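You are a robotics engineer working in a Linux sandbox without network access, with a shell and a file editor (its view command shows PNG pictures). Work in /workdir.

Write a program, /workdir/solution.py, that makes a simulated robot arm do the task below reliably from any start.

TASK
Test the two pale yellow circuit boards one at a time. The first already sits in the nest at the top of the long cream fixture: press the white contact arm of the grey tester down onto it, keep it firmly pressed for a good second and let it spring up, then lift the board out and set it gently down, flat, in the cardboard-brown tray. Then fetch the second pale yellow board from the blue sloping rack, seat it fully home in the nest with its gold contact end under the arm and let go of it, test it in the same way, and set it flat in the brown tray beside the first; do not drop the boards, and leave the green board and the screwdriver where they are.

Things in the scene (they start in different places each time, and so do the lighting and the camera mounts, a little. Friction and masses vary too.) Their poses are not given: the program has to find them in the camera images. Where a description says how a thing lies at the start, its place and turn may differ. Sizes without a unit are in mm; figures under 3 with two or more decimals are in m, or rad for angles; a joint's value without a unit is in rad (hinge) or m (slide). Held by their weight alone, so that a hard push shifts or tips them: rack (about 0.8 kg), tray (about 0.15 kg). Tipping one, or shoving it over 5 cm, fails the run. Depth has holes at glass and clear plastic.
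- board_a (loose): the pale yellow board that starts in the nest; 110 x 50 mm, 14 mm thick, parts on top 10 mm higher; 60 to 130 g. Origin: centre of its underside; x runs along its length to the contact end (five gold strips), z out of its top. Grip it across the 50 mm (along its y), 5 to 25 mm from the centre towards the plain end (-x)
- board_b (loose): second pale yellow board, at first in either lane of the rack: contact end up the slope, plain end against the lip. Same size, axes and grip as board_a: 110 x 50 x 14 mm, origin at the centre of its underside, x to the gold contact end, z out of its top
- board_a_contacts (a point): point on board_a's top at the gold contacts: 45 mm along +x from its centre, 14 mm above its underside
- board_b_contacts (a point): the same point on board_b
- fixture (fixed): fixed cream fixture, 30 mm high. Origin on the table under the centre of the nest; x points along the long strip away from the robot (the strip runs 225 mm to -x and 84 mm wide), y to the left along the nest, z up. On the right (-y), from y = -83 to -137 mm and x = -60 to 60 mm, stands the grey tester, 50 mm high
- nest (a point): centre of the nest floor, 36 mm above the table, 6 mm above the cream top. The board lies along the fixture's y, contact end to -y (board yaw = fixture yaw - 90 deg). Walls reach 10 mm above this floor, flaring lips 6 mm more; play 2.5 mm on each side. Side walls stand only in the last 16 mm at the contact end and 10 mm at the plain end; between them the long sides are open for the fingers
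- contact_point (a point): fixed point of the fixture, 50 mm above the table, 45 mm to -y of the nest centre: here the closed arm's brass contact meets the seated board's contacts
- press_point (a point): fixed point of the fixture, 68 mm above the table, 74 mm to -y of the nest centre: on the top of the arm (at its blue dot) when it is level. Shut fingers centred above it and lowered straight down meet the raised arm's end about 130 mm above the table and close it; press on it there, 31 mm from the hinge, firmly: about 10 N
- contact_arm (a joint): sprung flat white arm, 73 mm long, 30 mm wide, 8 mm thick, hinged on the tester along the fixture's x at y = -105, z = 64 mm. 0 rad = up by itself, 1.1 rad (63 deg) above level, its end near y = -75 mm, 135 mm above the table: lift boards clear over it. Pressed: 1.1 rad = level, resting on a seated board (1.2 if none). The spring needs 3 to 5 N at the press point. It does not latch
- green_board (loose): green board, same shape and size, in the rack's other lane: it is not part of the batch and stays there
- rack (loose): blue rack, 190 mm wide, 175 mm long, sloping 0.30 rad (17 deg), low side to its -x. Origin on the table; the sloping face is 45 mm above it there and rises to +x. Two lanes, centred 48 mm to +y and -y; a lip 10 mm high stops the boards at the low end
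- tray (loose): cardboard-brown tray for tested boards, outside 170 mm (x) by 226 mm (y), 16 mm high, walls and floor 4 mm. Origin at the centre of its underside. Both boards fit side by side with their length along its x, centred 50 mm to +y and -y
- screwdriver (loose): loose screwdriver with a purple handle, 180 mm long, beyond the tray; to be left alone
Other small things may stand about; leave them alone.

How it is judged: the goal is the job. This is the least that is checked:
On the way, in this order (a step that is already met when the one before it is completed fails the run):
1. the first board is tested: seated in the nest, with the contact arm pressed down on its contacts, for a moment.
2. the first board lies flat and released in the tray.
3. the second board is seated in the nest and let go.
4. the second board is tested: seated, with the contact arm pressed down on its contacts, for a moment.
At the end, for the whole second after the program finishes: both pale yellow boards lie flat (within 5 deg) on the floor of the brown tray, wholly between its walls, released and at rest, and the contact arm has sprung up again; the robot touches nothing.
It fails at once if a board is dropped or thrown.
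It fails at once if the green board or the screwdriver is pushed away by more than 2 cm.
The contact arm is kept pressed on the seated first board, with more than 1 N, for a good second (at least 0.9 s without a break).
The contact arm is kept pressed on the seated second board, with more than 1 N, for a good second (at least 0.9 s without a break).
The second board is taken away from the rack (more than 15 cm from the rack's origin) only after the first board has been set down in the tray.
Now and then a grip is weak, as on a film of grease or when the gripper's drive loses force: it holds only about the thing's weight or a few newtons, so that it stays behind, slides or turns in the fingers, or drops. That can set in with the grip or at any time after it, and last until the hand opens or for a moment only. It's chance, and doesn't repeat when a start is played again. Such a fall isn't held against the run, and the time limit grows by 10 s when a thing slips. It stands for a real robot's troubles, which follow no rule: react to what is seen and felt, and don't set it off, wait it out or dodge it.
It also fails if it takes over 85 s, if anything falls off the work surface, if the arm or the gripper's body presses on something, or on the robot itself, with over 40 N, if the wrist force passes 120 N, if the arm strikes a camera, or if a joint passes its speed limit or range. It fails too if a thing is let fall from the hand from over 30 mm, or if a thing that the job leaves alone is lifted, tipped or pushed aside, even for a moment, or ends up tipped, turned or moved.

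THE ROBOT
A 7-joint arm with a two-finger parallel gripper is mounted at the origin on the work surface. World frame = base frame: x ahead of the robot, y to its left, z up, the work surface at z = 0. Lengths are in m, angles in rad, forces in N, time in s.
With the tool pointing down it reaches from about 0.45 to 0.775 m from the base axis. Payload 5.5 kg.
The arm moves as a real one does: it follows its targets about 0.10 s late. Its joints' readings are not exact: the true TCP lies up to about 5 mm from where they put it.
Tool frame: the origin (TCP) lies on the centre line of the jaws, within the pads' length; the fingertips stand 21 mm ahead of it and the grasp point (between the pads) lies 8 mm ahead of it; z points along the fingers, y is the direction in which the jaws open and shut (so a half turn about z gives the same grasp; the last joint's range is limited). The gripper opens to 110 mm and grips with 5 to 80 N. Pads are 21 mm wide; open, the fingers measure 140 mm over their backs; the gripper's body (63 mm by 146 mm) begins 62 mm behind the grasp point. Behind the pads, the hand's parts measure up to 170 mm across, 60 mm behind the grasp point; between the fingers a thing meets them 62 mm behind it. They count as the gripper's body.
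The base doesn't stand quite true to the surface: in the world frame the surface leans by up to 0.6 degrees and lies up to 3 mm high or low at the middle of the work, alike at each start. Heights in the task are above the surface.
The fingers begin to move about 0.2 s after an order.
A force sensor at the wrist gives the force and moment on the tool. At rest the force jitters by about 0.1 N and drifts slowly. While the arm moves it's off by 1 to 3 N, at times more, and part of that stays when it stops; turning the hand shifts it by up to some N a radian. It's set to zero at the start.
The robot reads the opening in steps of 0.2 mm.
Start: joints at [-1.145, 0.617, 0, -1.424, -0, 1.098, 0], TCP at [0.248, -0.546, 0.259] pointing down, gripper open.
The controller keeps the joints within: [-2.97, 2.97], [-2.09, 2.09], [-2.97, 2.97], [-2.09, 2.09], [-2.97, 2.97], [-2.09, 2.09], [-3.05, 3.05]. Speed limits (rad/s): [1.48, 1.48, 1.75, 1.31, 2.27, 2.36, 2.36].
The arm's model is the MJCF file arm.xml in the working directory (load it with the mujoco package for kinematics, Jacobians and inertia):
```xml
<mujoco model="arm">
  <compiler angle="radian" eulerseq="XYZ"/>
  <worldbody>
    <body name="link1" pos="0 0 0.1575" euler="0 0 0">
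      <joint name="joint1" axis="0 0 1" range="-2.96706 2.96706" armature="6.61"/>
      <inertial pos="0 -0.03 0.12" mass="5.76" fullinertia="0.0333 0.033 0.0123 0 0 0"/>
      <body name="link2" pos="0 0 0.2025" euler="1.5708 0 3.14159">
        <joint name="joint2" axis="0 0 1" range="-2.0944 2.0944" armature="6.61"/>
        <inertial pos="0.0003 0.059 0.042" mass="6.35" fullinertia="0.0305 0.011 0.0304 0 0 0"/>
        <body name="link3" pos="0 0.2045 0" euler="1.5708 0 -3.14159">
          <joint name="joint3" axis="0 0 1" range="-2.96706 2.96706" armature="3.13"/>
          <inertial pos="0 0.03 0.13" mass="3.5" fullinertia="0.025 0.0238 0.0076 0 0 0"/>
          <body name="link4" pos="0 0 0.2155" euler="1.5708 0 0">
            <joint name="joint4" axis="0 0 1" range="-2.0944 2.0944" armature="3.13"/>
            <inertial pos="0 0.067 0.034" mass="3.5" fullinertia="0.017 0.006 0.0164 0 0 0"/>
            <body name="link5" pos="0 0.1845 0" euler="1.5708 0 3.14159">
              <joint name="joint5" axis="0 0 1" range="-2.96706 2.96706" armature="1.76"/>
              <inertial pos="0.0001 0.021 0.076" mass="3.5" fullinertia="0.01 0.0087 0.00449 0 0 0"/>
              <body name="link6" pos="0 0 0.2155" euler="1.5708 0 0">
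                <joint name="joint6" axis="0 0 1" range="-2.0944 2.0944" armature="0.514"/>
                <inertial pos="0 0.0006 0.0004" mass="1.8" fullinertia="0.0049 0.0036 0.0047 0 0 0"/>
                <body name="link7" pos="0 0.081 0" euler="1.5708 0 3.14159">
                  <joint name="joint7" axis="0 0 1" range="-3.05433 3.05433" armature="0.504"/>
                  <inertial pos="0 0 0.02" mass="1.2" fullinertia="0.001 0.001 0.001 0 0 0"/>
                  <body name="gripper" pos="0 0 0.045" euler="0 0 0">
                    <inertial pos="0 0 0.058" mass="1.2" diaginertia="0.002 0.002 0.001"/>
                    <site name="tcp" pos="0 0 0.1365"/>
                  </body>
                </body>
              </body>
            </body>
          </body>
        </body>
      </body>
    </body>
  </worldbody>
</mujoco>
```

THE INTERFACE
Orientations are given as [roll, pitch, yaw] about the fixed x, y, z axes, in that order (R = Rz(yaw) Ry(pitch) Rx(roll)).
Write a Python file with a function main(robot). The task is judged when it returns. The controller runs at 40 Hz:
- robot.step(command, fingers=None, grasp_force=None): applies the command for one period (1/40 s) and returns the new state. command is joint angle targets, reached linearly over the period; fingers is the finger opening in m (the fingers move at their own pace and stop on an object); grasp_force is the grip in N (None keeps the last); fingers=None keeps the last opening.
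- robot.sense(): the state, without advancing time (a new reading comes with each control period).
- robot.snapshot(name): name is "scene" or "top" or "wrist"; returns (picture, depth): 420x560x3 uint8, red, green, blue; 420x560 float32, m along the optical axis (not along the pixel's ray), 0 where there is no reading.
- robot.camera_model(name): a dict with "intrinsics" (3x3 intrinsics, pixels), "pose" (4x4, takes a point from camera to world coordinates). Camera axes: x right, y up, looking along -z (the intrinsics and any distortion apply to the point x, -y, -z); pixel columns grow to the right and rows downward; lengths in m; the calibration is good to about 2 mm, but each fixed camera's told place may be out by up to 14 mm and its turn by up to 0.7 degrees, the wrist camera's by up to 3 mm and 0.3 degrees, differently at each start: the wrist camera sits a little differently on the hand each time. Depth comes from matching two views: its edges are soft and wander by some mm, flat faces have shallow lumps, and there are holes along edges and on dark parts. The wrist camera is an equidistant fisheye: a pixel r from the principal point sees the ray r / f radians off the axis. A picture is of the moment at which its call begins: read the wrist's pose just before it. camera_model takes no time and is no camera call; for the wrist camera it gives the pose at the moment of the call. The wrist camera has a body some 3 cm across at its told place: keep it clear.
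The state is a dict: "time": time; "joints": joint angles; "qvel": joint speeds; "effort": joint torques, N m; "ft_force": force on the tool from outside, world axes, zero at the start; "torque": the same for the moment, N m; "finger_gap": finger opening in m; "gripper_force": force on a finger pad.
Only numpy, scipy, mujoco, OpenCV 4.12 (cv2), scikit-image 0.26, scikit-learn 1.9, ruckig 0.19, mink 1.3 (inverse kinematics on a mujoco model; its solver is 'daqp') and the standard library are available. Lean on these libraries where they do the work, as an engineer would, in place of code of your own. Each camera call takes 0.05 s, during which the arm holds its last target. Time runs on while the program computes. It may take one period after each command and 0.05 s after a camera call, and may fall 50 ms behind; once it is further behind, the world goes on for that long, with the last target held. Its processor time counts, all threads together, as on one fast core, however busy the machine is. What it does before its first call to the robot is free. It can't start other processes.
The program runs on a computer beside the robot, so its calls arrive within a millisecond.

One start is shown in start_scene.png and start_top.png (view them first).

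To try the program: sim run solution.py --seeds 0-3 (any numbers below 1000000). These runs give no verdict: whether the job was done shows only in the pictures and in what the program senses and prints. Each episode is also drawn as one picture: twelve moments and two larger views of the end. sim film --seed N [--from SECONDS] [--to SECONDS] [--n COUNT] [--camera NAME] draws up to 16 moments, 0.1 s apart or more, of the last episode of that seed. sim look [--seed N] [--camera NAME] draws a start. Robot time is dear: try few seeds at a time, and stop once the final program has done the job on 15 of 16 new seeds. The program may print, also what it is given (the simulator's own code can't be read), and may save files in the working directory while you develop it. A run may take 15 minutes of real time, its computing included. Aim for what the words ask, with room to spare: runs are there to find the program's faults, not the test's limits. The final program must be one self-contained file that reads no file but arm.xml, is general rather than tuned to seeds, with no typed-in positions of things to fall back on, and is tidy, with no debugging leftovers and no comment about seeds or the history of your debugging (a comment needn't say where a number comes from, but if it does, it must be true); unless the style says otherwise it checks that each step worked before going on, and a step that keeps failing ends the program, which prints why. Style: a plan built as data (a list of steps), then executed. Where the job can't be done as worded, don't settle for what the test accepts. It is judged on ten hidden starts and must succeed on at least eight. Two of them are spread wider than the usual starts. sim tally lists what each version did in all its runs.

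View /workdir/start_scene.png

View /workdir/start_top.png

```bash
cd /workdir; ls -la; sim --help; sim run --help; sim look --help; nproc
```

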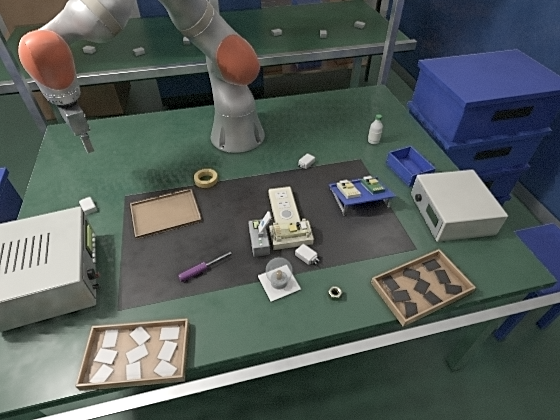

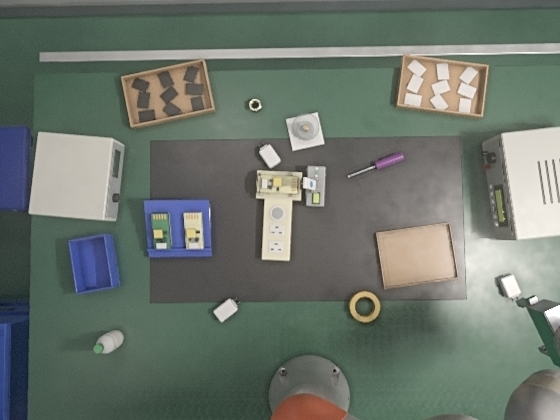

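```text
total 672
drwxr-xr-x  3 agent agent   4096 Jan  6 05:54 .
drwxr-xr-x 23 root  root    4096 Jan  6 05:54 ..
-rw-r--r--  1 agent agent   2241 Jan  1  1970 arm.xml
drwxr-xr-x  2 agent agent   4096 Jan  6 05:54 pics
-rw-r--r--  1 agent agent 366954 Jan  1  1970 start_scene.png
-rw-r--r--  1 agent agent 301321 Jan  1  1970 start_top.png
usage: sim [-h] {run,look,film,tally} ...

positional arguments:
  {run,look,film,tally}

options:
  -h, --help            show this help message and exit
usage: sim run [-h] [--seeds SEEDS] [--film] program

positional arguments:
  program

options:
  -h, --help     show this help message and exit
  --seeds SEEDS
  --film
usage: sim look [-h] [--seed SEED] [--camera CAMERA]

options:
  -h, --help       show this help message and exit
  --seed SEED
  --camera CAMERA
4
```

```bash
cd /workdir; for s in 1 2 3 4 5 6; do sim look --seed $s --camera top; done; sim look --seed 1 --camera wrist; ls pics; sim film --help
```

```text
picture: /workdir/pics/look_1.png
picture: /workdir/pics/look_2.png
picture: /workdir/pics/look_3.png
picture: /workdir/pics/look_4.png
picture: /workdir/pics/look_5.png
picture: /workdir/pics/look_6.png
picture: /workdir/pics/look_7.png
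look_1.png
look_2.png
look_3.png
look_4.png
look_5.png
look_6.png
look_7.png
usage: sim film [-h] [--seed SEED] [--from START] [--to STOP] [--n N]
                [--camera CAMERA]

options:
  -h, --help       show this help message and exit
  --seed SEED
  --from START
  --to STOP
  --n N
  --camera CAMERA
```

```bash
cd /workdir; python -c "
import cv2,numpy as np
I=[cv2.imread(f'pics/look_{i}.png') for i in range(1,8)]
print([i.shape for i in I])
cv2.imwrite('pics/m.png',np.vstack([np.hstack(I[:3]),np.hstack(I[3:6])]))"
```

View /workdir/pics/m.png

View /workdir/pics/look_7.png

```text
[(420, 560, 3), (420, 560, 3), (420, 560, 3), (420, 560, 3), (420, 560, 3), (420, 560, 3), (420, 560, 3)]
```

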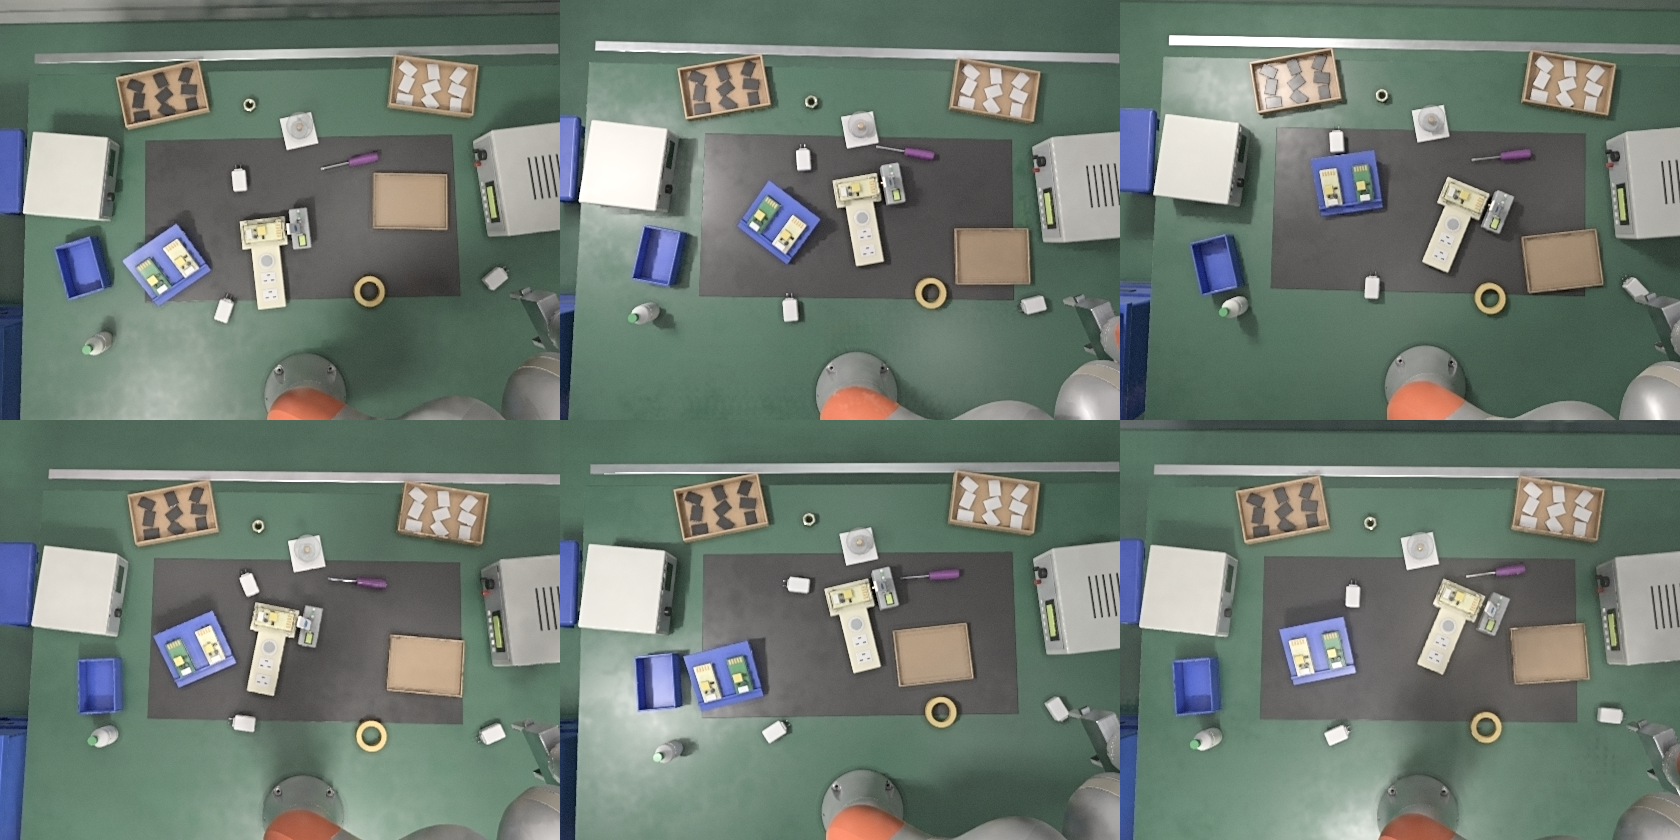

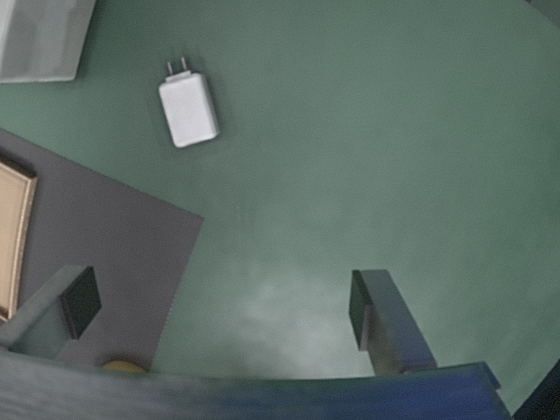

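```bash
cd /workdir; mkdir -p d; cat > cap0.py <<'E'
import numpy as np, pickle, mujoco, time
def main(robot):
    s=robot.sense(); out={'s':s}
    for n in ('top','scene','wrist'):
        cm=robot.camera_model(n); out[n]=(cm,)+tuple(robot.snapshot(n))
        print(n,cm)
    m=mujoco.MjModel.from_xml_path('arm.xml'); d=mujoco.MjData(m); d.qpos[:]=s['joints']; mujoco.mj_forward(m,d)
    T=np.eye(4);T[:3,:3]=d.site_xmat[0].reshape(3,3);T[:3,3]=d.site_xpos[0]
    print(s);print(T.round(4));print((np.linalg.inv(T)@np.array(out['wrist'][0]['pose'])).round(4))
    pickle.dump(out,open('d/s_%d.pkl'%int(abs(np.array(out['top'][0]['pose'])[0,3])*1e6),'wb'))
E
sim run cap0.py --seeds 1-1; ls d
```

```text
seed 1: ran (1.45 s)
  peaks (forces smoothed over 0.04 s; joint_speed as a share of its limit): {'wrist_N': 0.05, 'joint_speed': 0.0}
  printed:
    top {'intrinsics': array([[447.41596992,   0.        , 282.6685039 ],
           [  0.        , 447.41596992, 208.8540423 ],
           [  0.        ,   0.        ,   1.        ]]), 'pose': array([[-0.01982364,  0.9962548 , -0.08416297,  0.42946964],
           [-0.99978425, -0.0202752 , -0.00451387,  0.06876014],
           [-0.00620338,  0.08405533,  0.99644178,  1.36947441],
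           [ 0.        ,  0.        ,  0.        ,  1.        ]])}
    scene {'intrinsics': array([[381.38586629,   0.        , 282.66558153],
           [  0.        , 381.38586629, 208.29849141],
           [  0.        ,   0.        ,   1.        ]]), 'pose': array([[ 0.26188358, -0.69286377,  0.67183092,  1.43144609],
           [ 0.96503845,  0.18017117, -0.19036583, -0.17853082],
           [ 0.01085302,  0.69819635,  0.71582405,  1.00233422],
           [ 0.        ,  0.        ,  0.        ,  1.        ]])}
    wrist {'intrinsics': array([[384.37671294,   0.        , 280.68209493],
           [  0.        , 384.37671294, 208.82380389],
           [  0.        ,   0.        ,   1.        ]]), 'pose': array([[-9.10234742e-01,  3.94332784e-01,  1.26389753e-01,
             2.59410220e-01],
           [-4.14092639e-01, -8.66787734e-01, -2.77860234e-01,
            -6.28426329e-01],
           [-1.63123682e-05, -3.05255105e-01,  9.52270613e-01,
             3.74685628e-01],
           [ 0.00000000e+00,  0.00000000e+00,  0.00000000e+00,
             1.00000000e+00]])}
    {'time': 0.0, 'joints': array([-1.14499902e+00,  6.17303004e-01,  1.13980614e-06, -1.42440382e+00,
            1.79562753e-06,  1.09830199e+00, -2.57160548e-06]), 'qvel': array([-8.42542299e-04, -7.90147391e-05,  1.34827211e-03,  1.23440383e-03,
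            7.39904369e-04,  1.28009976e-03,  7.23868873e-04]), 'effort': array([-3.40918593e-01, -6.05323285e+01, -5.42802288e-01,  2.46580895e+01,
           -5.91100704e-01,  3.47457835e-02,  5.14969797e-02]), 'ft_force': array([0., 0., 0.]), 'torque': array([ 0.00237452, -0.0054328 ,  0.00160735]), 'gripper_force': 0.0, 'finger_gap': 0.110432}
    [[-4.130e-01  9.107e-01  7.000e-04  2.478e-01]
     [ 9.107e-01  4.130e-01 -1.400e-03 -5.464e-01]
     [-1.600e-03  0.000e+00 -1.000e+00  2.585e-01]
     [ 0.000e+00  0.000e+00  0.000e+00  1.000e+00]]
    [[-1.100e-03 -9.518e-01 -3.068e-01 -7.970e-02]
     [-1.000e+00  1.100e-03  3.000e-04 -2.330e-02]
     [ 0.000e+00  3.068e-01 -9.518e-01 -1.161e-01]
     [ 0.000e+00  0.000e+00  0.000e+00  1.000e+00]]
1 run
s_429469.pkl
```

```bash
cd /workdir; sed -i '/print/d' cap0.py; mv d/s_429469.pkl d/top1.pkl; for s in 2 3 5 7 8 9 10 11; do sim run cap0.py --seeds $s-$s >/dev/null; mv d/s_*.pkl d/top$s.pkl; done; cat > v.py <<'E'
import pickle,numpy as np,cv2
rows=[]
for s in (1,5,8):
    o=pickle.load(open(f'd/top{s}.pkl','rb')); cm,rgb,dep=o['top']; K=cm['intrinsics'];T=cm['pose']
    v,u=np.mgrid[:420,:560]; P=np.stack([(u-K[0,2])/K[0,0]*dep,-(v-K[1,2])/K[1,1]*dep,-dep],-1)@T[:3,:3].T+T[:3,3]
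    z=cv2.applyColorMap(np.clip((P[...,2]+.02)/.12*255,0,255).astype('u1'),cv2.COLORMAP_TURBO); z[dep==0]=0
    rows.append(cv2.resize(np.hstack([rgb[110:330,100:500,::-1],z[110:330,100:500]]),None,fx=2,fy=2,interpolation=cv2.INTER_NEAREST))
cv2.imwrite('pics/m.png',np.vstack(rows))
E
python v.py
```

View /workdir/pics/m.png

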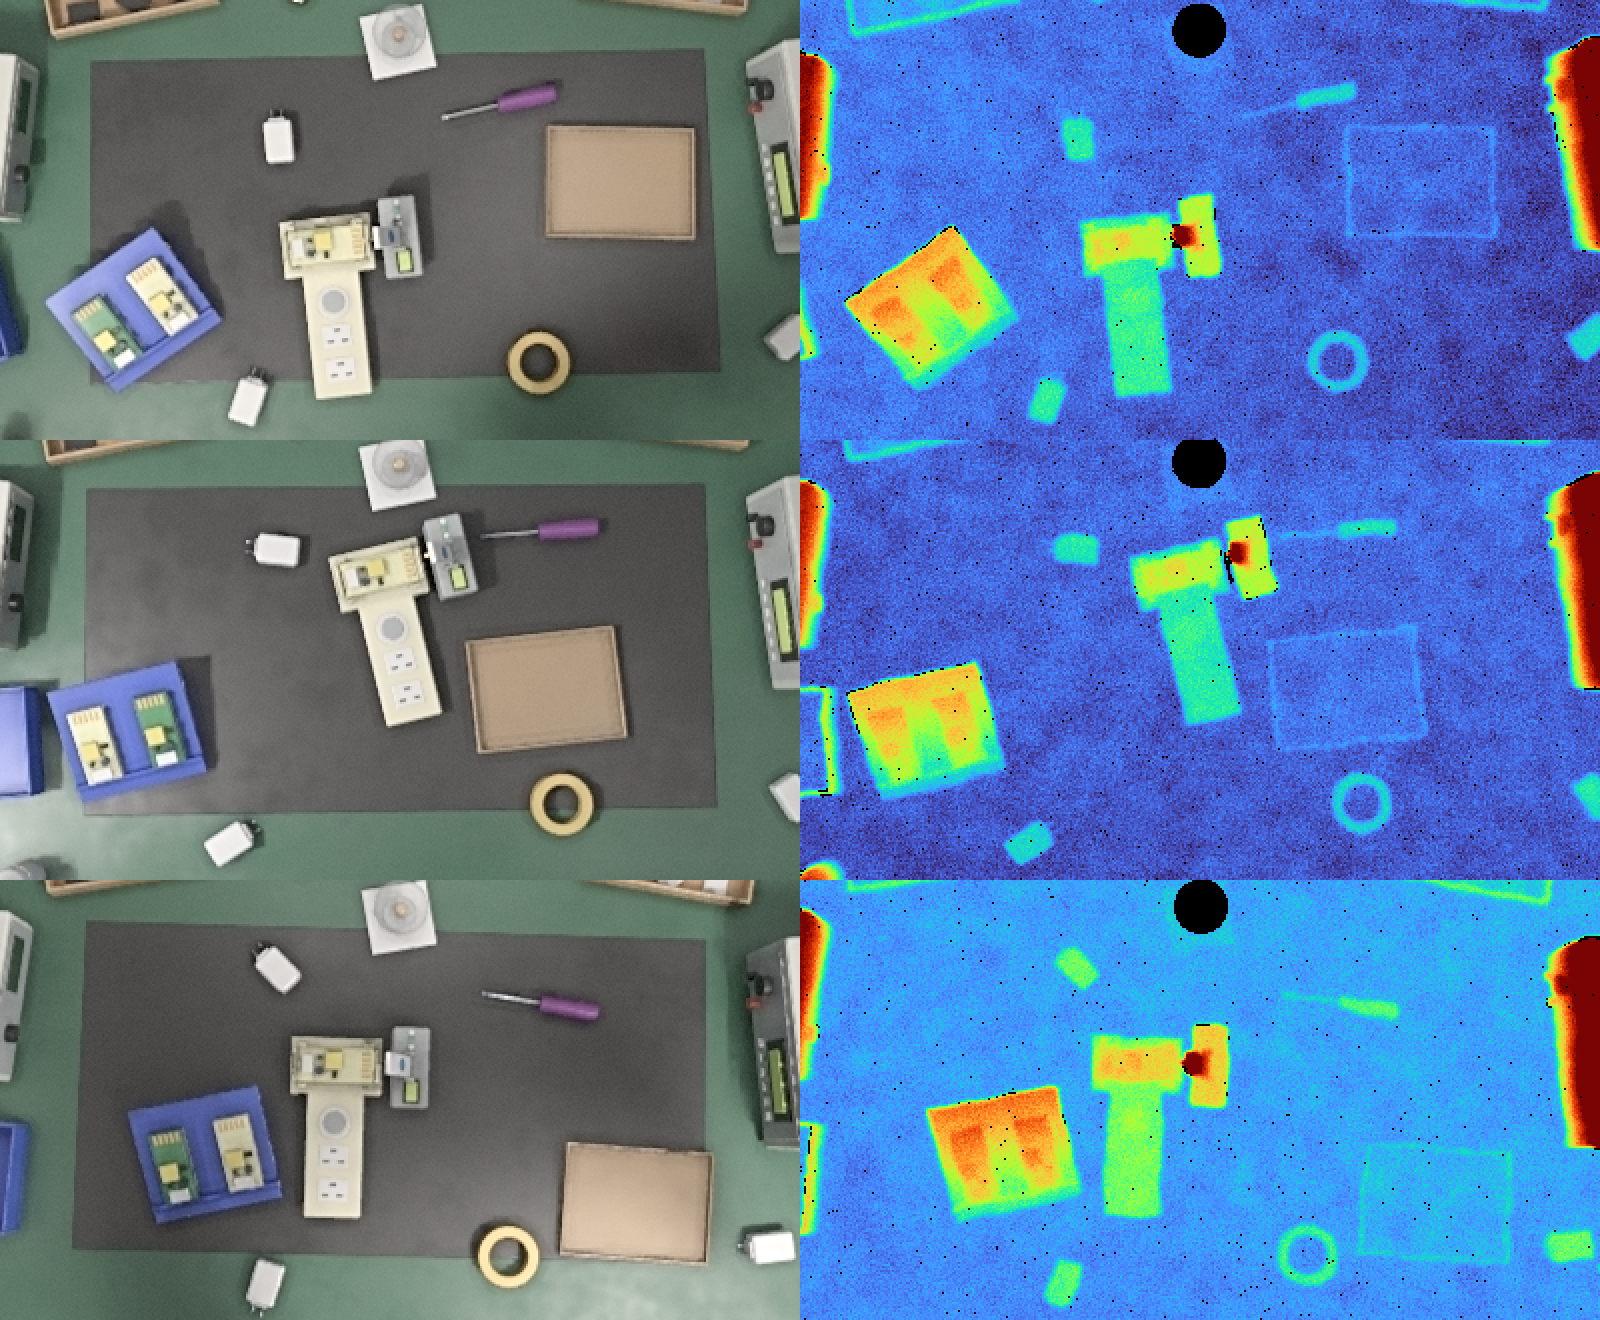

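```bash
cd /workdir; cat > base.py <<'E'
import cv2
import mujoco
import numpy as np
from ruckig import InputParameter, Ruckig, Trajectory
from scipy.spatial.transform import Rotation

cv2.setNumThreads(1)
DT = 1 / 40
JOINT_RANGE = np.array([2.97, 2.09, 2.97, 2.09, 2.97, 2.09, 3.05])
JOINT_SPEED = np.array([1.48, 1.48, 1.75, 1.31, 2.27, 2.36, 2.36])

class StepFailed(Exception):
    pass

def pose(x=0.0, y=0.0, z=0.0, roll=0.0, pitch=0.0, yaw=0.0):
    T = np.eye(4)
    T[:3, :3] = Rotation.from_euler("xyz", [roll, pitch, yaw]).as_matrix()
    T[:3, 3] = x, y, z
    return T
inv = np.linalg.inv
def apply(T, points):
    return np.asarray(points) @ T[:3, :3].T + T[:3, 3]
def yaw_of(T):
    return np.arctan2(T[1, 0], T[0, 0])
def turn_between(A, B):
    return Rotation.from_matrix(B[:3, :3] @ A[:3, :3].T).as_rotvec()

def profile(start, goal, speed, accel):
    n = len(start)
    inp, traj = InputParameter(n), Trajectory(n)
    inp.current_position, inp.target_position = list(start), list(goal)
    inp.max_velocity, inp.max_acceleration = list(speed), list(accel)
    inp.max_jerk = [8 * a for a in accel]
    Ruckig(n).calculate(inp, traj)
    times = np.arange(1, int(traj.duration / DT) + 2) * DT
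    return [np.array(traj.at_time(min(t, traj.duration))[0]) for t in times]

class Arm:
    def __init__(self, robot):
        self.model = mujoco.MjModel.from_xml_path("arm.xml")
        self.data = mujoco.MjData(self.model)
        self.robot = robot
        self.state = robot.sense()
        self.q = np.array(self.state["joints"])
        self.log=[]
    def fk(self, q):
        self.data.qpos[:] = q
        mujoco.mj_kinematics(self.model, self.data)
        T = np.eye(4)
        T[:3, :3], T[:3, 3] = self.data.site_xmat[0].reshape(3, 3), self.data.site_xpos[0]
        return T
    def ik(self, T, q):
        q, J, free = np.array(q), np.zeros((6, 7)), [0, 1, 3, 4, 5, 6]
        for _ in range(40):
            now = self.fk(q)
            error = np.r_[T[:3, 3] - now[:3, 3], turn_between(now, T)]
            if np.abs(error).max() < 1e-5:
                return q
            mujoco.mj_comPos(self.model, self.data)
            mujoco.mj_jacSite(self.model, self.data, J[:3], J[3:], 0)
            A = J[:, free]
            dq = np.linalg.solve(A.T @ A + 1e-6 * np.eye(6), A.T @ error)
            q[free] += dq * min(1.0, 0.4 / np.abs(dq).max())
        return None
    def posture_for(self, poses):
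        T = poses[0]
        az = np.arctan2(T[1, 3], T[0, 3])
        spin = (az + np.pi - yaw_of(T)) % (2 * np.pi)
        options = [(e, s) for e in (0, .25, -.25, .5, -.5) for s in (spin, spin - 2 * np.pi) if abs(s) < 3.6]
        options.sort(key=lambda o: 4 * abs(o[0]) + abs(o[1] - self.q[6]))
        for elbow, s in options:
            chain = [np.array([az, 0.6, elbow, -1.5, 0, 1.0, s])]
            for P in poses:
                q = self.ik(P, chain[-1])
                if q is None or np.any(np.abs(q) > JOINT_RANGE - [.1,.05,.1,.03,.1,.05,.15]):
                    break
                chain.append(q)
            else:
                return chain[1]
    def step(self, q=None, **k):
        if q is not None: self.q = q
        self.state = s= self.robot.step(self.q, **k)
        self.log.append(np.r_[s['time'],self.fk(s['joints'])[:3,3],self.fk(self.q)[:3,3],s['ft_force'],s['torque'],s['finger_gap'],s['gripper_force']])
    def wait(self, t, **k):
        for _ in range(round(t/DT)): self.step(**k)
    def travel(self, poses):
        q=self.posture_for(poses)
        for p in profile(self.q,q,JOINT_SPEED*.7,JOINT_SPEED*1.8): self.step(p)
    def line(self, T, speed=.2, stop=None):
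        A=self.fk(self.q); d=T[:3,3]-A[:3,3]; w=turn_between(A,T)
        L=max(np.linalg.norm(d),.15*np.linalg.norm(w),1e-5)
        for (s,) in profile([0],[1],[speed/L],[1./L]):
            P=np.eye(4); P[:3,:3]=Rotation.from_rotvec(w*s).as_matrix()@A[:3,:3]; P[:3,3]=A[:3,3]+s*d
            self.step(self.ik(P,self.q))
            if stop and stop(): return True
        return False

# coarse
CELL=0.004; X0,Y0=0.15,-0.70; NX,NY=200,350
def overhead(cm,rgb,dep):
    K,T=cm['intrinsics'],cm['pose']
    v,u=np.mgrid[:420,:560]
    P=apply(T,np.stack([(u-K[0,2])/K[0,0]*dep,-(v-K[1,2])/K[1,1]*dep,-dep],-1))
    ok=(dep>0)&(P[...,0]>X0)&(P[...,0]<X0+NX*CELL)&(np.abs(P[...,1])<-Y0)
    Q=P[ok][::7]; A=np.c_[Q[:,:2],np.ones(len(Q))]; c=np.array([0,0,np.median(Q[:,2])])
    for tol in (.02,.01,.006,.005):
        m=np.abs(A@c-Q[:,2])<tol; c=np.linalg.lstsq(A[m],Q[m,2],rcond=None)[0]
    P[...,2]-=P[...,:2]@c[:2]+c[2]
    return P,ok
def blobs(mask,P,ok,close=3):
    mask=cv2.morphologyEx(mask.astype('u1'),cv2.MORPH_CLOSE,np.ones((close,close)))
    mask=cv2.morphologyEx(mask,cv2.MORPH_OPEN,np.ones((7,7)))
    n,lab,st,_=cv2.connectedComponentsWithStats(mask)
    for i in range(1,n):
        if st[i,4]>300:
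            Q=P[(lab==i)&ok]
            c,(a,b),ang=cv2.minAreaRect(Q[:,:2].astype('f4'))
            ang=np.radians(ang)
            if a<b: a,b,ang=b,a,ang+np.pi/2
            yield np.array(c),a,b,ang,Q
def coarse(cm,rgb,dep):
    P,ok=overhead(cm,rgb,dep); h=P[...,2]
    H,S,V=cv2.split(cv2.cvtColor(rgb,cv2.COLOR_RGB2HSV))
    t=min(blobs(ok&(H>5)&(H<22)&(S>40)&(h<.025),P,ok),key=lambda b:abs(b[1]-.226)+abs(b[2]-.17))
    tray=pose(*t[0],yaw=t[3]%np.pi-np.pi/2)
    f=min(blobs(ok&(V>120)&(h>.02)&(h<.04),P,ok),key=lambda b:abs(b[1]-.185)+abs(b[2]-.084))
    a=(f[3]+np.pi/2)%np.pi-np.pi/2
    fix=pose(*f[0],yaw=a)@pose(.225-f[1]/2)
    r=min(blobs(ok&(h>.015)&(h<.1),P,ok),key=lambda b:abs(b[1]-.19)+abs(b[2]-.17))
    Q=r[4]; g=np.linalg.lstsq(np.c_[Q[:,:2],np.ones(len(Q))],Q[:,2],rcond=None)[0]
    a=r[3]+np.round((np.arctan2(g[1],g[0])-r[3])/(np.pi/2))*np.pi/2
    return fix,pose(*r[0],yaw=a),tray
E
cat > t.py <<'E'
from base import *
import pickle
for s in (1,2,3,5,7,8,9,10,11):
    o=pickle.load(open(f'd/top{s}.pkl','rb'))
    print(s,[(T[:2,3].round(3).tolist(),round(np.degrees(yaw_of(T)))) for T in coarse(*o['top'])])
E
python t.py
cat base.py > cap1.py; cat >> cap1.py <<'E'
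import pickle
def main(robot):
    arm=Arm(robot); shots={}
    def shot(n):
        arm.wait(.4); cm=robot.camera_model('wrist'); shots[n]=(cm,*robot.snapshot('wrist'),arm.fk(arm.state['joints']),arm.state['finger_gap'])
    fix,rack,tray=coarse(robot.camera_model('top'),*robot.snapshot('top'))
    D=pose(roll=np.pi); N=fix@pose(yaw=-np.pi/2)
    arm.travel([N@pose(.0,0,.19)@D]); shot('nest19')
    arm.line(N@pose(-.01,-.02,.13)@D); shot('nest13')
    arm.line(N@pose(-.01,0,.09)@D); shot('nest09')
    arm.line(N@pose(0,0,.19)@D); arm.wait(1.5,fingers=0.0); shot('shut'); arm.wait(.1,fingers=.11)
    arm.travel([tray@pose(0,0,.19,yaw=np.pi)@D]); shot('tray')
    arm.travel([rack@pose(0.02,0,.2)@D]); shot('rack')
    for n,y in (('l',.048),('r',-.048)):
        arm.line(rack@pose(0.04,y-.023,.13)@D); shot('rack'+n)
    pickle.dump((shots,np.array(arm.log),fix,rack,tray),open('d/w.pkl','wb'))
E
```

```text
1 [([0.477, 0.135], 5), ([0.384, 0.431], 35), ([0.564, -0.319], -3)]
2 [([0.621, 0.011], 10), ([0.525, 0.247], -35), ([0.424, -0.407], 1)]
3 [([0.572, -0.113], -20), ([0.662, 0.622], 90), ([0.385, -0.415], 7)]
5 [([0.638, 0.032], 12), ([0.411, 0.416], 11), ([0.46, -0.224], 5)]
7 [([0.546, -0.032], -23), ([0.588, 0.304], 15), ([0.417, -0.362], 0)]
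8 [([0.566, 0.087], 1), ([0.434, 0.277], 13), ([0.373, -0.377], -3)]
9 [([0.634, 0.079], 1), ([0.517, 0.365], -2), ([0.4, -0.258], 4)]
10 [([0.639, 0.022], 6), ([0.582, 0.249], 1), ([0.51, -0.342], 7)]
11 [([0.482, -0.067], -36), ([0.441, 0.458], 34), ([0.569, -0.406], 4)]
```

```bash
cd /workdir; for s in 1 8 2; do sim run cap1.py --seeds $s-$s; mv d/w.pkl d/w$s.pkl; done; python -c "
import pickle,cv2,numpy as np
sh=pickle.load(open('d/w1.pkl','rb'))[0]
I=[v[1][...,::-1] for v in sh.values()]
d=sh['nest13'][2]; z=cv2.applyColorMap(np.clip(d/.3*255,0,255).astype('u1'),cv2.COLORMAP_TURBO);z[d==0]=0;I.append(z)
cv2.imwrite('pics/m.png',np.vstack([np.hstack(I[i:i+3]) for i in (0,3,6)]))"
```

View /workdir/pics/m.png

```text
seed 1: ran (15.3 s)
  peaks (forces smoothed over 0.04 s; joint_speed as a share of its limit): {'wrist_N': 4.53, 'joint_speed': 0.7}
seed 1 drawn, picture: /workdir/pics/film_10_1.png
1 run
seed 8: ran (15.2 s)
  peaks (forces smoothed over 0.04 s; joint_speed as a share of its limit): {'wrist_N': 3.83, 'joint_speed': 0.7}
seed 8 drawn, picture: /workdir/pics/film_11_8.png
1 run
seed 2: ran (14.75 s)
  peaks (forces smoothed over 0.04 s; joint_speed as a share of its limit): {'wrist_N': 3.97, 'joint_speed': 0.7}
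seed 2 drawn, picture: /workdir/pics/film_12_2.png
1 run
```

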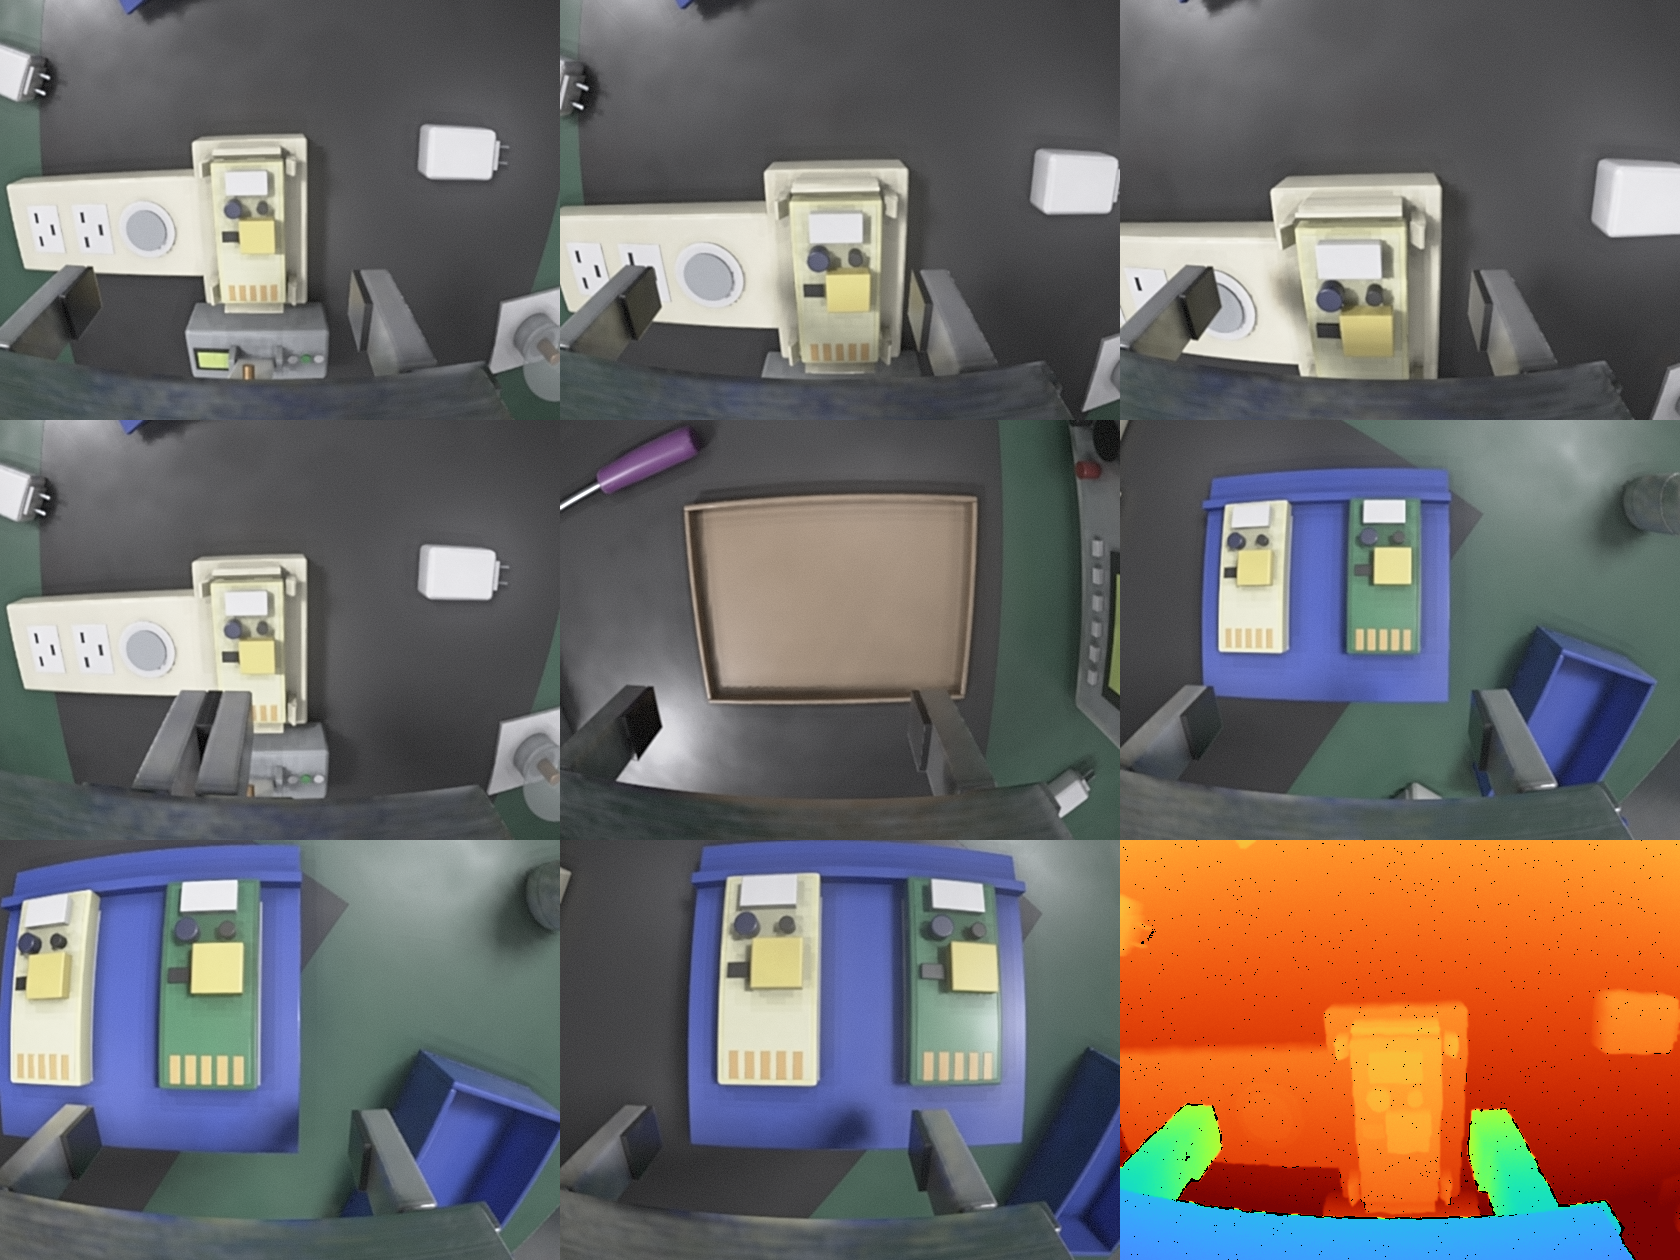

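```bash
cd /workdir; cat > view.py <<'E'
from base import *
import pickle
class View:
    def __init__(s,cm,rgb,dep):
        s.K,s.T,s.rgb=cm['intrinsics'],cm['pose'],rgb
        v,u=np.mgrid[:420,:560]; x=(u-s.K[0,2])/s.K[0,0];y=(v-s.K[1,2])/s.K[0,0]; r=np.hypot(x,y)+1e-9;k=np.tan(r)/r
        s.P=apply(s.T,np.stack([x*k*dep,-y*k*dep,-dep],-1)); s.ok=dep>0
    def project(s,P):
        c=apply(inv(s.T),P); r=np.hypot(c[...,0],c[...,1])+1e-9; k=np.arctan2(r,-c[...,2])/r*s.K[0,0]
        return (c[...,0]*k+s.K[0,2]).astype('f4'),(-c[...,1]*k+s.K[1,2]).astype('f4')
E
cat > t.py <<'E'
from view import *
rows=[]
for sd in (1,8,2):
    sh,log,fix,rack,tray=pickle.load(open(f'd/w{sd}.pkl','rb'))
    row=[]
    for n in sh:
        v=View(*sh[n][:3]); Q=v.P[v.ok][::5];A=np.c_[Q[:,:2]-fix[:2,3],np.ones(len(Q))];c=np.zeros(3)
        for tol in (.012,.005,.003,.002):
            m=np.abs(A@c-Q[:,2])<tol;c=np.linalg.lstsq(A[m],Q[m,2],rcond=None)[0]
        print(sd,n,(c*1000).round(1),(np.std(A[m]@c-Q[m,2])*1000).round(2),sh[n][4])
        if n in('nest13',):
            F=pose(*fix[:2,3],c[2],roll=c[1],pitch=-c[0])@pose(yaw=yaw_of(fix))
            L=apply(inv(F),v.P)
            m=(abs(L[...,0]+.07)<.02)&(abs(abs(L[...,1])-.03)<.006)&(L[...,2]<.05);print('   cream',np.median(L[m][:,2]))
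            yy,xx=np.mgrid[.1:-.1:-.0004,-.12:.08:.0004]
            for z in(.03,.05):
                U=v.project(apply(F,np.stack([xx,yy,xx*0+z],-1))); row.append(cv2.remap(v.rgb,*U,1)[...,::-1])
            row.append(cv2.applyColorMap(np.clip((cv2.remap(L[...,2].astype('f4'),*U,0)-.025)/.04*255,0,255).astype('u1'),cv2.COLORMAP_TURBO))
    rows.append(np.hstack(row))
cv2.imwrite('pics/m.png',np.vstack(rows))
sh,log,fix,rack,tray=pickle.load(open(f'd/w1.pkl','rb'))
v=View(*sh['rackr'][:3]); H,S,V=cv2.split(cv2.cvtColor(v.rgb,cv2.COLOR_RGB2HSV))
R=rack@pose(z=.045,pitch=-.3); L=apply(inv(R),v.P); Q=L[v.ok&(abs(H-115.)<10)&(S>80)&(abs(L[...,0])<.1)&(abs(L[...,1])<.1)];A=np.c_[Q[:,:2],np.ones(len(Q))];c=np.zeros(3)
for tol in (.012,.005,.003,.002):
    m=np.abs(A@c-Q[:,2])<tol;c=np.linalg.lstsq(A[m],Q[m,2],rcond=None)[0]
print(c);F=R@pose(z=c[2],roll=c[1],pitch=-c[0])@pose(-.015,-.048);L=apply(inv(F),v.P)
yy,xx=np.mgrid[.04:-.04:-.0002,-.08:.08:.0002];row=[]
for z in(.014,.019,.024):
    U=v.project(apply(F,np.stack([xx,yy,xx*0+z],-1))); row.append(cv2.remap(v.rgb,*U,1)[...,::-1])
Z=cv2.remap(L[...,2].astype('f4'),*U,0);row.append(cv2.applyColorMap(np.clip((Z-.01)/.02*255,0,255).astype('u1'),cv2.COLORMAP_TURBO))
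np.set_printoptions(linewidth=250);print((Z[60:360:20,100:720:20]*1000).round().astype(int))
cv2.imwrite('pics/m2.png',np.vstack([np.hstack(row[:2]),np.hstack(row[2:])]))
E
python t.py
```

View /workdir/pics/m.png

View /workdir/pics/m2.png

```text
1 nest19 [ 5.7 -5.3  0.6] 0.74 0.110432
1 nest13 [ 5.6 -5.5  0.8] 0.69 0.110432
   cream 0.0015360128296457148
1 nest09 [ 5.4 -5.8  1.1] 0.66 0.110432
1 shut [ 5.8 -5.1  0.6] 0.74 0.000476
1 tray [ 4.4 -2.4  1.7] 0.94 0.10995600000000001
1 rack [12.2 -8.7  3. ] 0.75 0.10995600000000001
1 rackl [12.4 -8.6  3.5] 0.71 0.10995600000000001
1 rackr [12.5 -9.4  3. ] 0.69 0.10995600000000001
8 nest19 [ 7.6 -5.3  2.2] 0.75 0.110432
8 nest13 [ 8.5 -4.9  2.3] 0.69 0.110432
   cream 0.02923006329449636
8 nest09 [ 9.  -5.5  2.5] 0.67 0.110432
8 shut [ 7.8 -5.2  2.1] 0.75 0.000476
8 tray [ 5.  -4.9  0.1] 0.83 0.10995600000000001
8 rack [ 7.2 -4.6  2.4] 0.77 0.10995600000000001
8 rackl [ 6.9 -5.4  3.1] 0.73 0.10995600000000001
8 rackr [ 5.9 -4.   2.4] 0.69 0.10995600000000001
2 nest19 [ 6.3 -4.8  2.7] 0.75 0.110432
2 nest13 [ 7.  -4.4  2.7] 0.71 0.110432
   cream 0.028933815593583906
2 nest09 [ 7.3 -5.3  2.9] 0.68 0.110432
2 shut [ 6.3 -4.6  2.7] 0.75 0.000476
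2 tray [ 5.1 -4.9  1. ] 0.84 0.10995600000000001
2 rack [ 7.6 -4.1  3.1] 0.75 0.10995600000000001
2 rackl [ 7.5 -4.   3.4] 0.7 0.10995600000000001
2 rackr [ 7.  -2.9  2.5] 0.69 0.10995600000000001
[ 0.00455584 -0.01468257  0.00175096]
[[ 1 -1  8 10  4 -1  0  0 -1  0 -1  1  0 -1 -1 -1  0 -1 -2  1  1  0  0 -1  0 -1  0  1  2 -1 -1]
 [-1  0  9 11  4  0 -1  0 -1  0  1  0  0  0 -1  1  0  0  0 -1  1  0  0 -1 -1  0  1 -1  1  0  0]
 [ 0  1  9  9  3  1  0  1 -1  1  0  1  0  0  1 -1  1  0  1  1  0 -1  0  0  0 -1 -1  0 -1  0  0]
 [ 0  0  8 10  2 -1 -1  1  0 -1 -1  0  0  0 -1  1  0  0  1  0  0  1  0  0  0  0  1  0  0  0  0]
 [ 0  1  9  9  3  0 -1  1  0 -1 -1  1  1  0  0 -1  1  0  0  1  0 -1  0  0 -1 -1  0  0  0  0  0]
 [ 0 -1  8 10  6  0  1  0  0  0  0  0 -1  1  2  0  1  0  0  1  0  0 -1  0  0 -1  0  0 -1 -1  0]
 [ 1 -1  5 11  3 -1  0  0  1 -1 -1  0  0  0  1  0  1  0  1  0 -2  1 -1  0  0 -1 -1  0  1 -1  0]
 [ 0  0  7  9  5  0  0  0  0 -1  1  1 -2  1 -1 -1 -1  0 -1  0  1  0  1  0  0  0  1  1  0 -1  1]
 [ 0  0  8  9  5 -1 -1  0  0  0 -1 -1  0 -1  1  0  0 -1  0 -1  0  0  0  0  0 -1  1  0  0  0  0]
 [ 1 -1  8 10  4 -1  1  0  0 -1  1 -1  0 -1  1 -1  0  0  1  1  0  1  1  1  0  0  1  1 -1  0  0]
 [ 0  0  5 11 13 14 14 14 14 14 15 14 14 14 13 14 14 13 13 13 13 13 14 13 13 12 14 14 11  2  0]
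 [ 1  0  8 13 15 14 14 15 15 15 14 13 16 14 14 15 15 15 14 14 16 14 14 15 15 15 14 15 15  4  1]
 [ 0 -1  8 14 15 15 15 14 14 14 15 14 24 24 25 24 25 26 14 15 16 15 16 14 15 15 14 16 15  4 -1]
 [ 1  1 10 14 23 22 23 22 14 20 21 14 24 25 23 26 25 26 14 14 15 15 15 15 15 16 15 14 16  8  1]
 [-1  0 10 14 23 22 22 21 16 22 22 15 24 24 24 23 25 26 15 15 15 15 14 14 15 15 15 15 16  7  0]]
```

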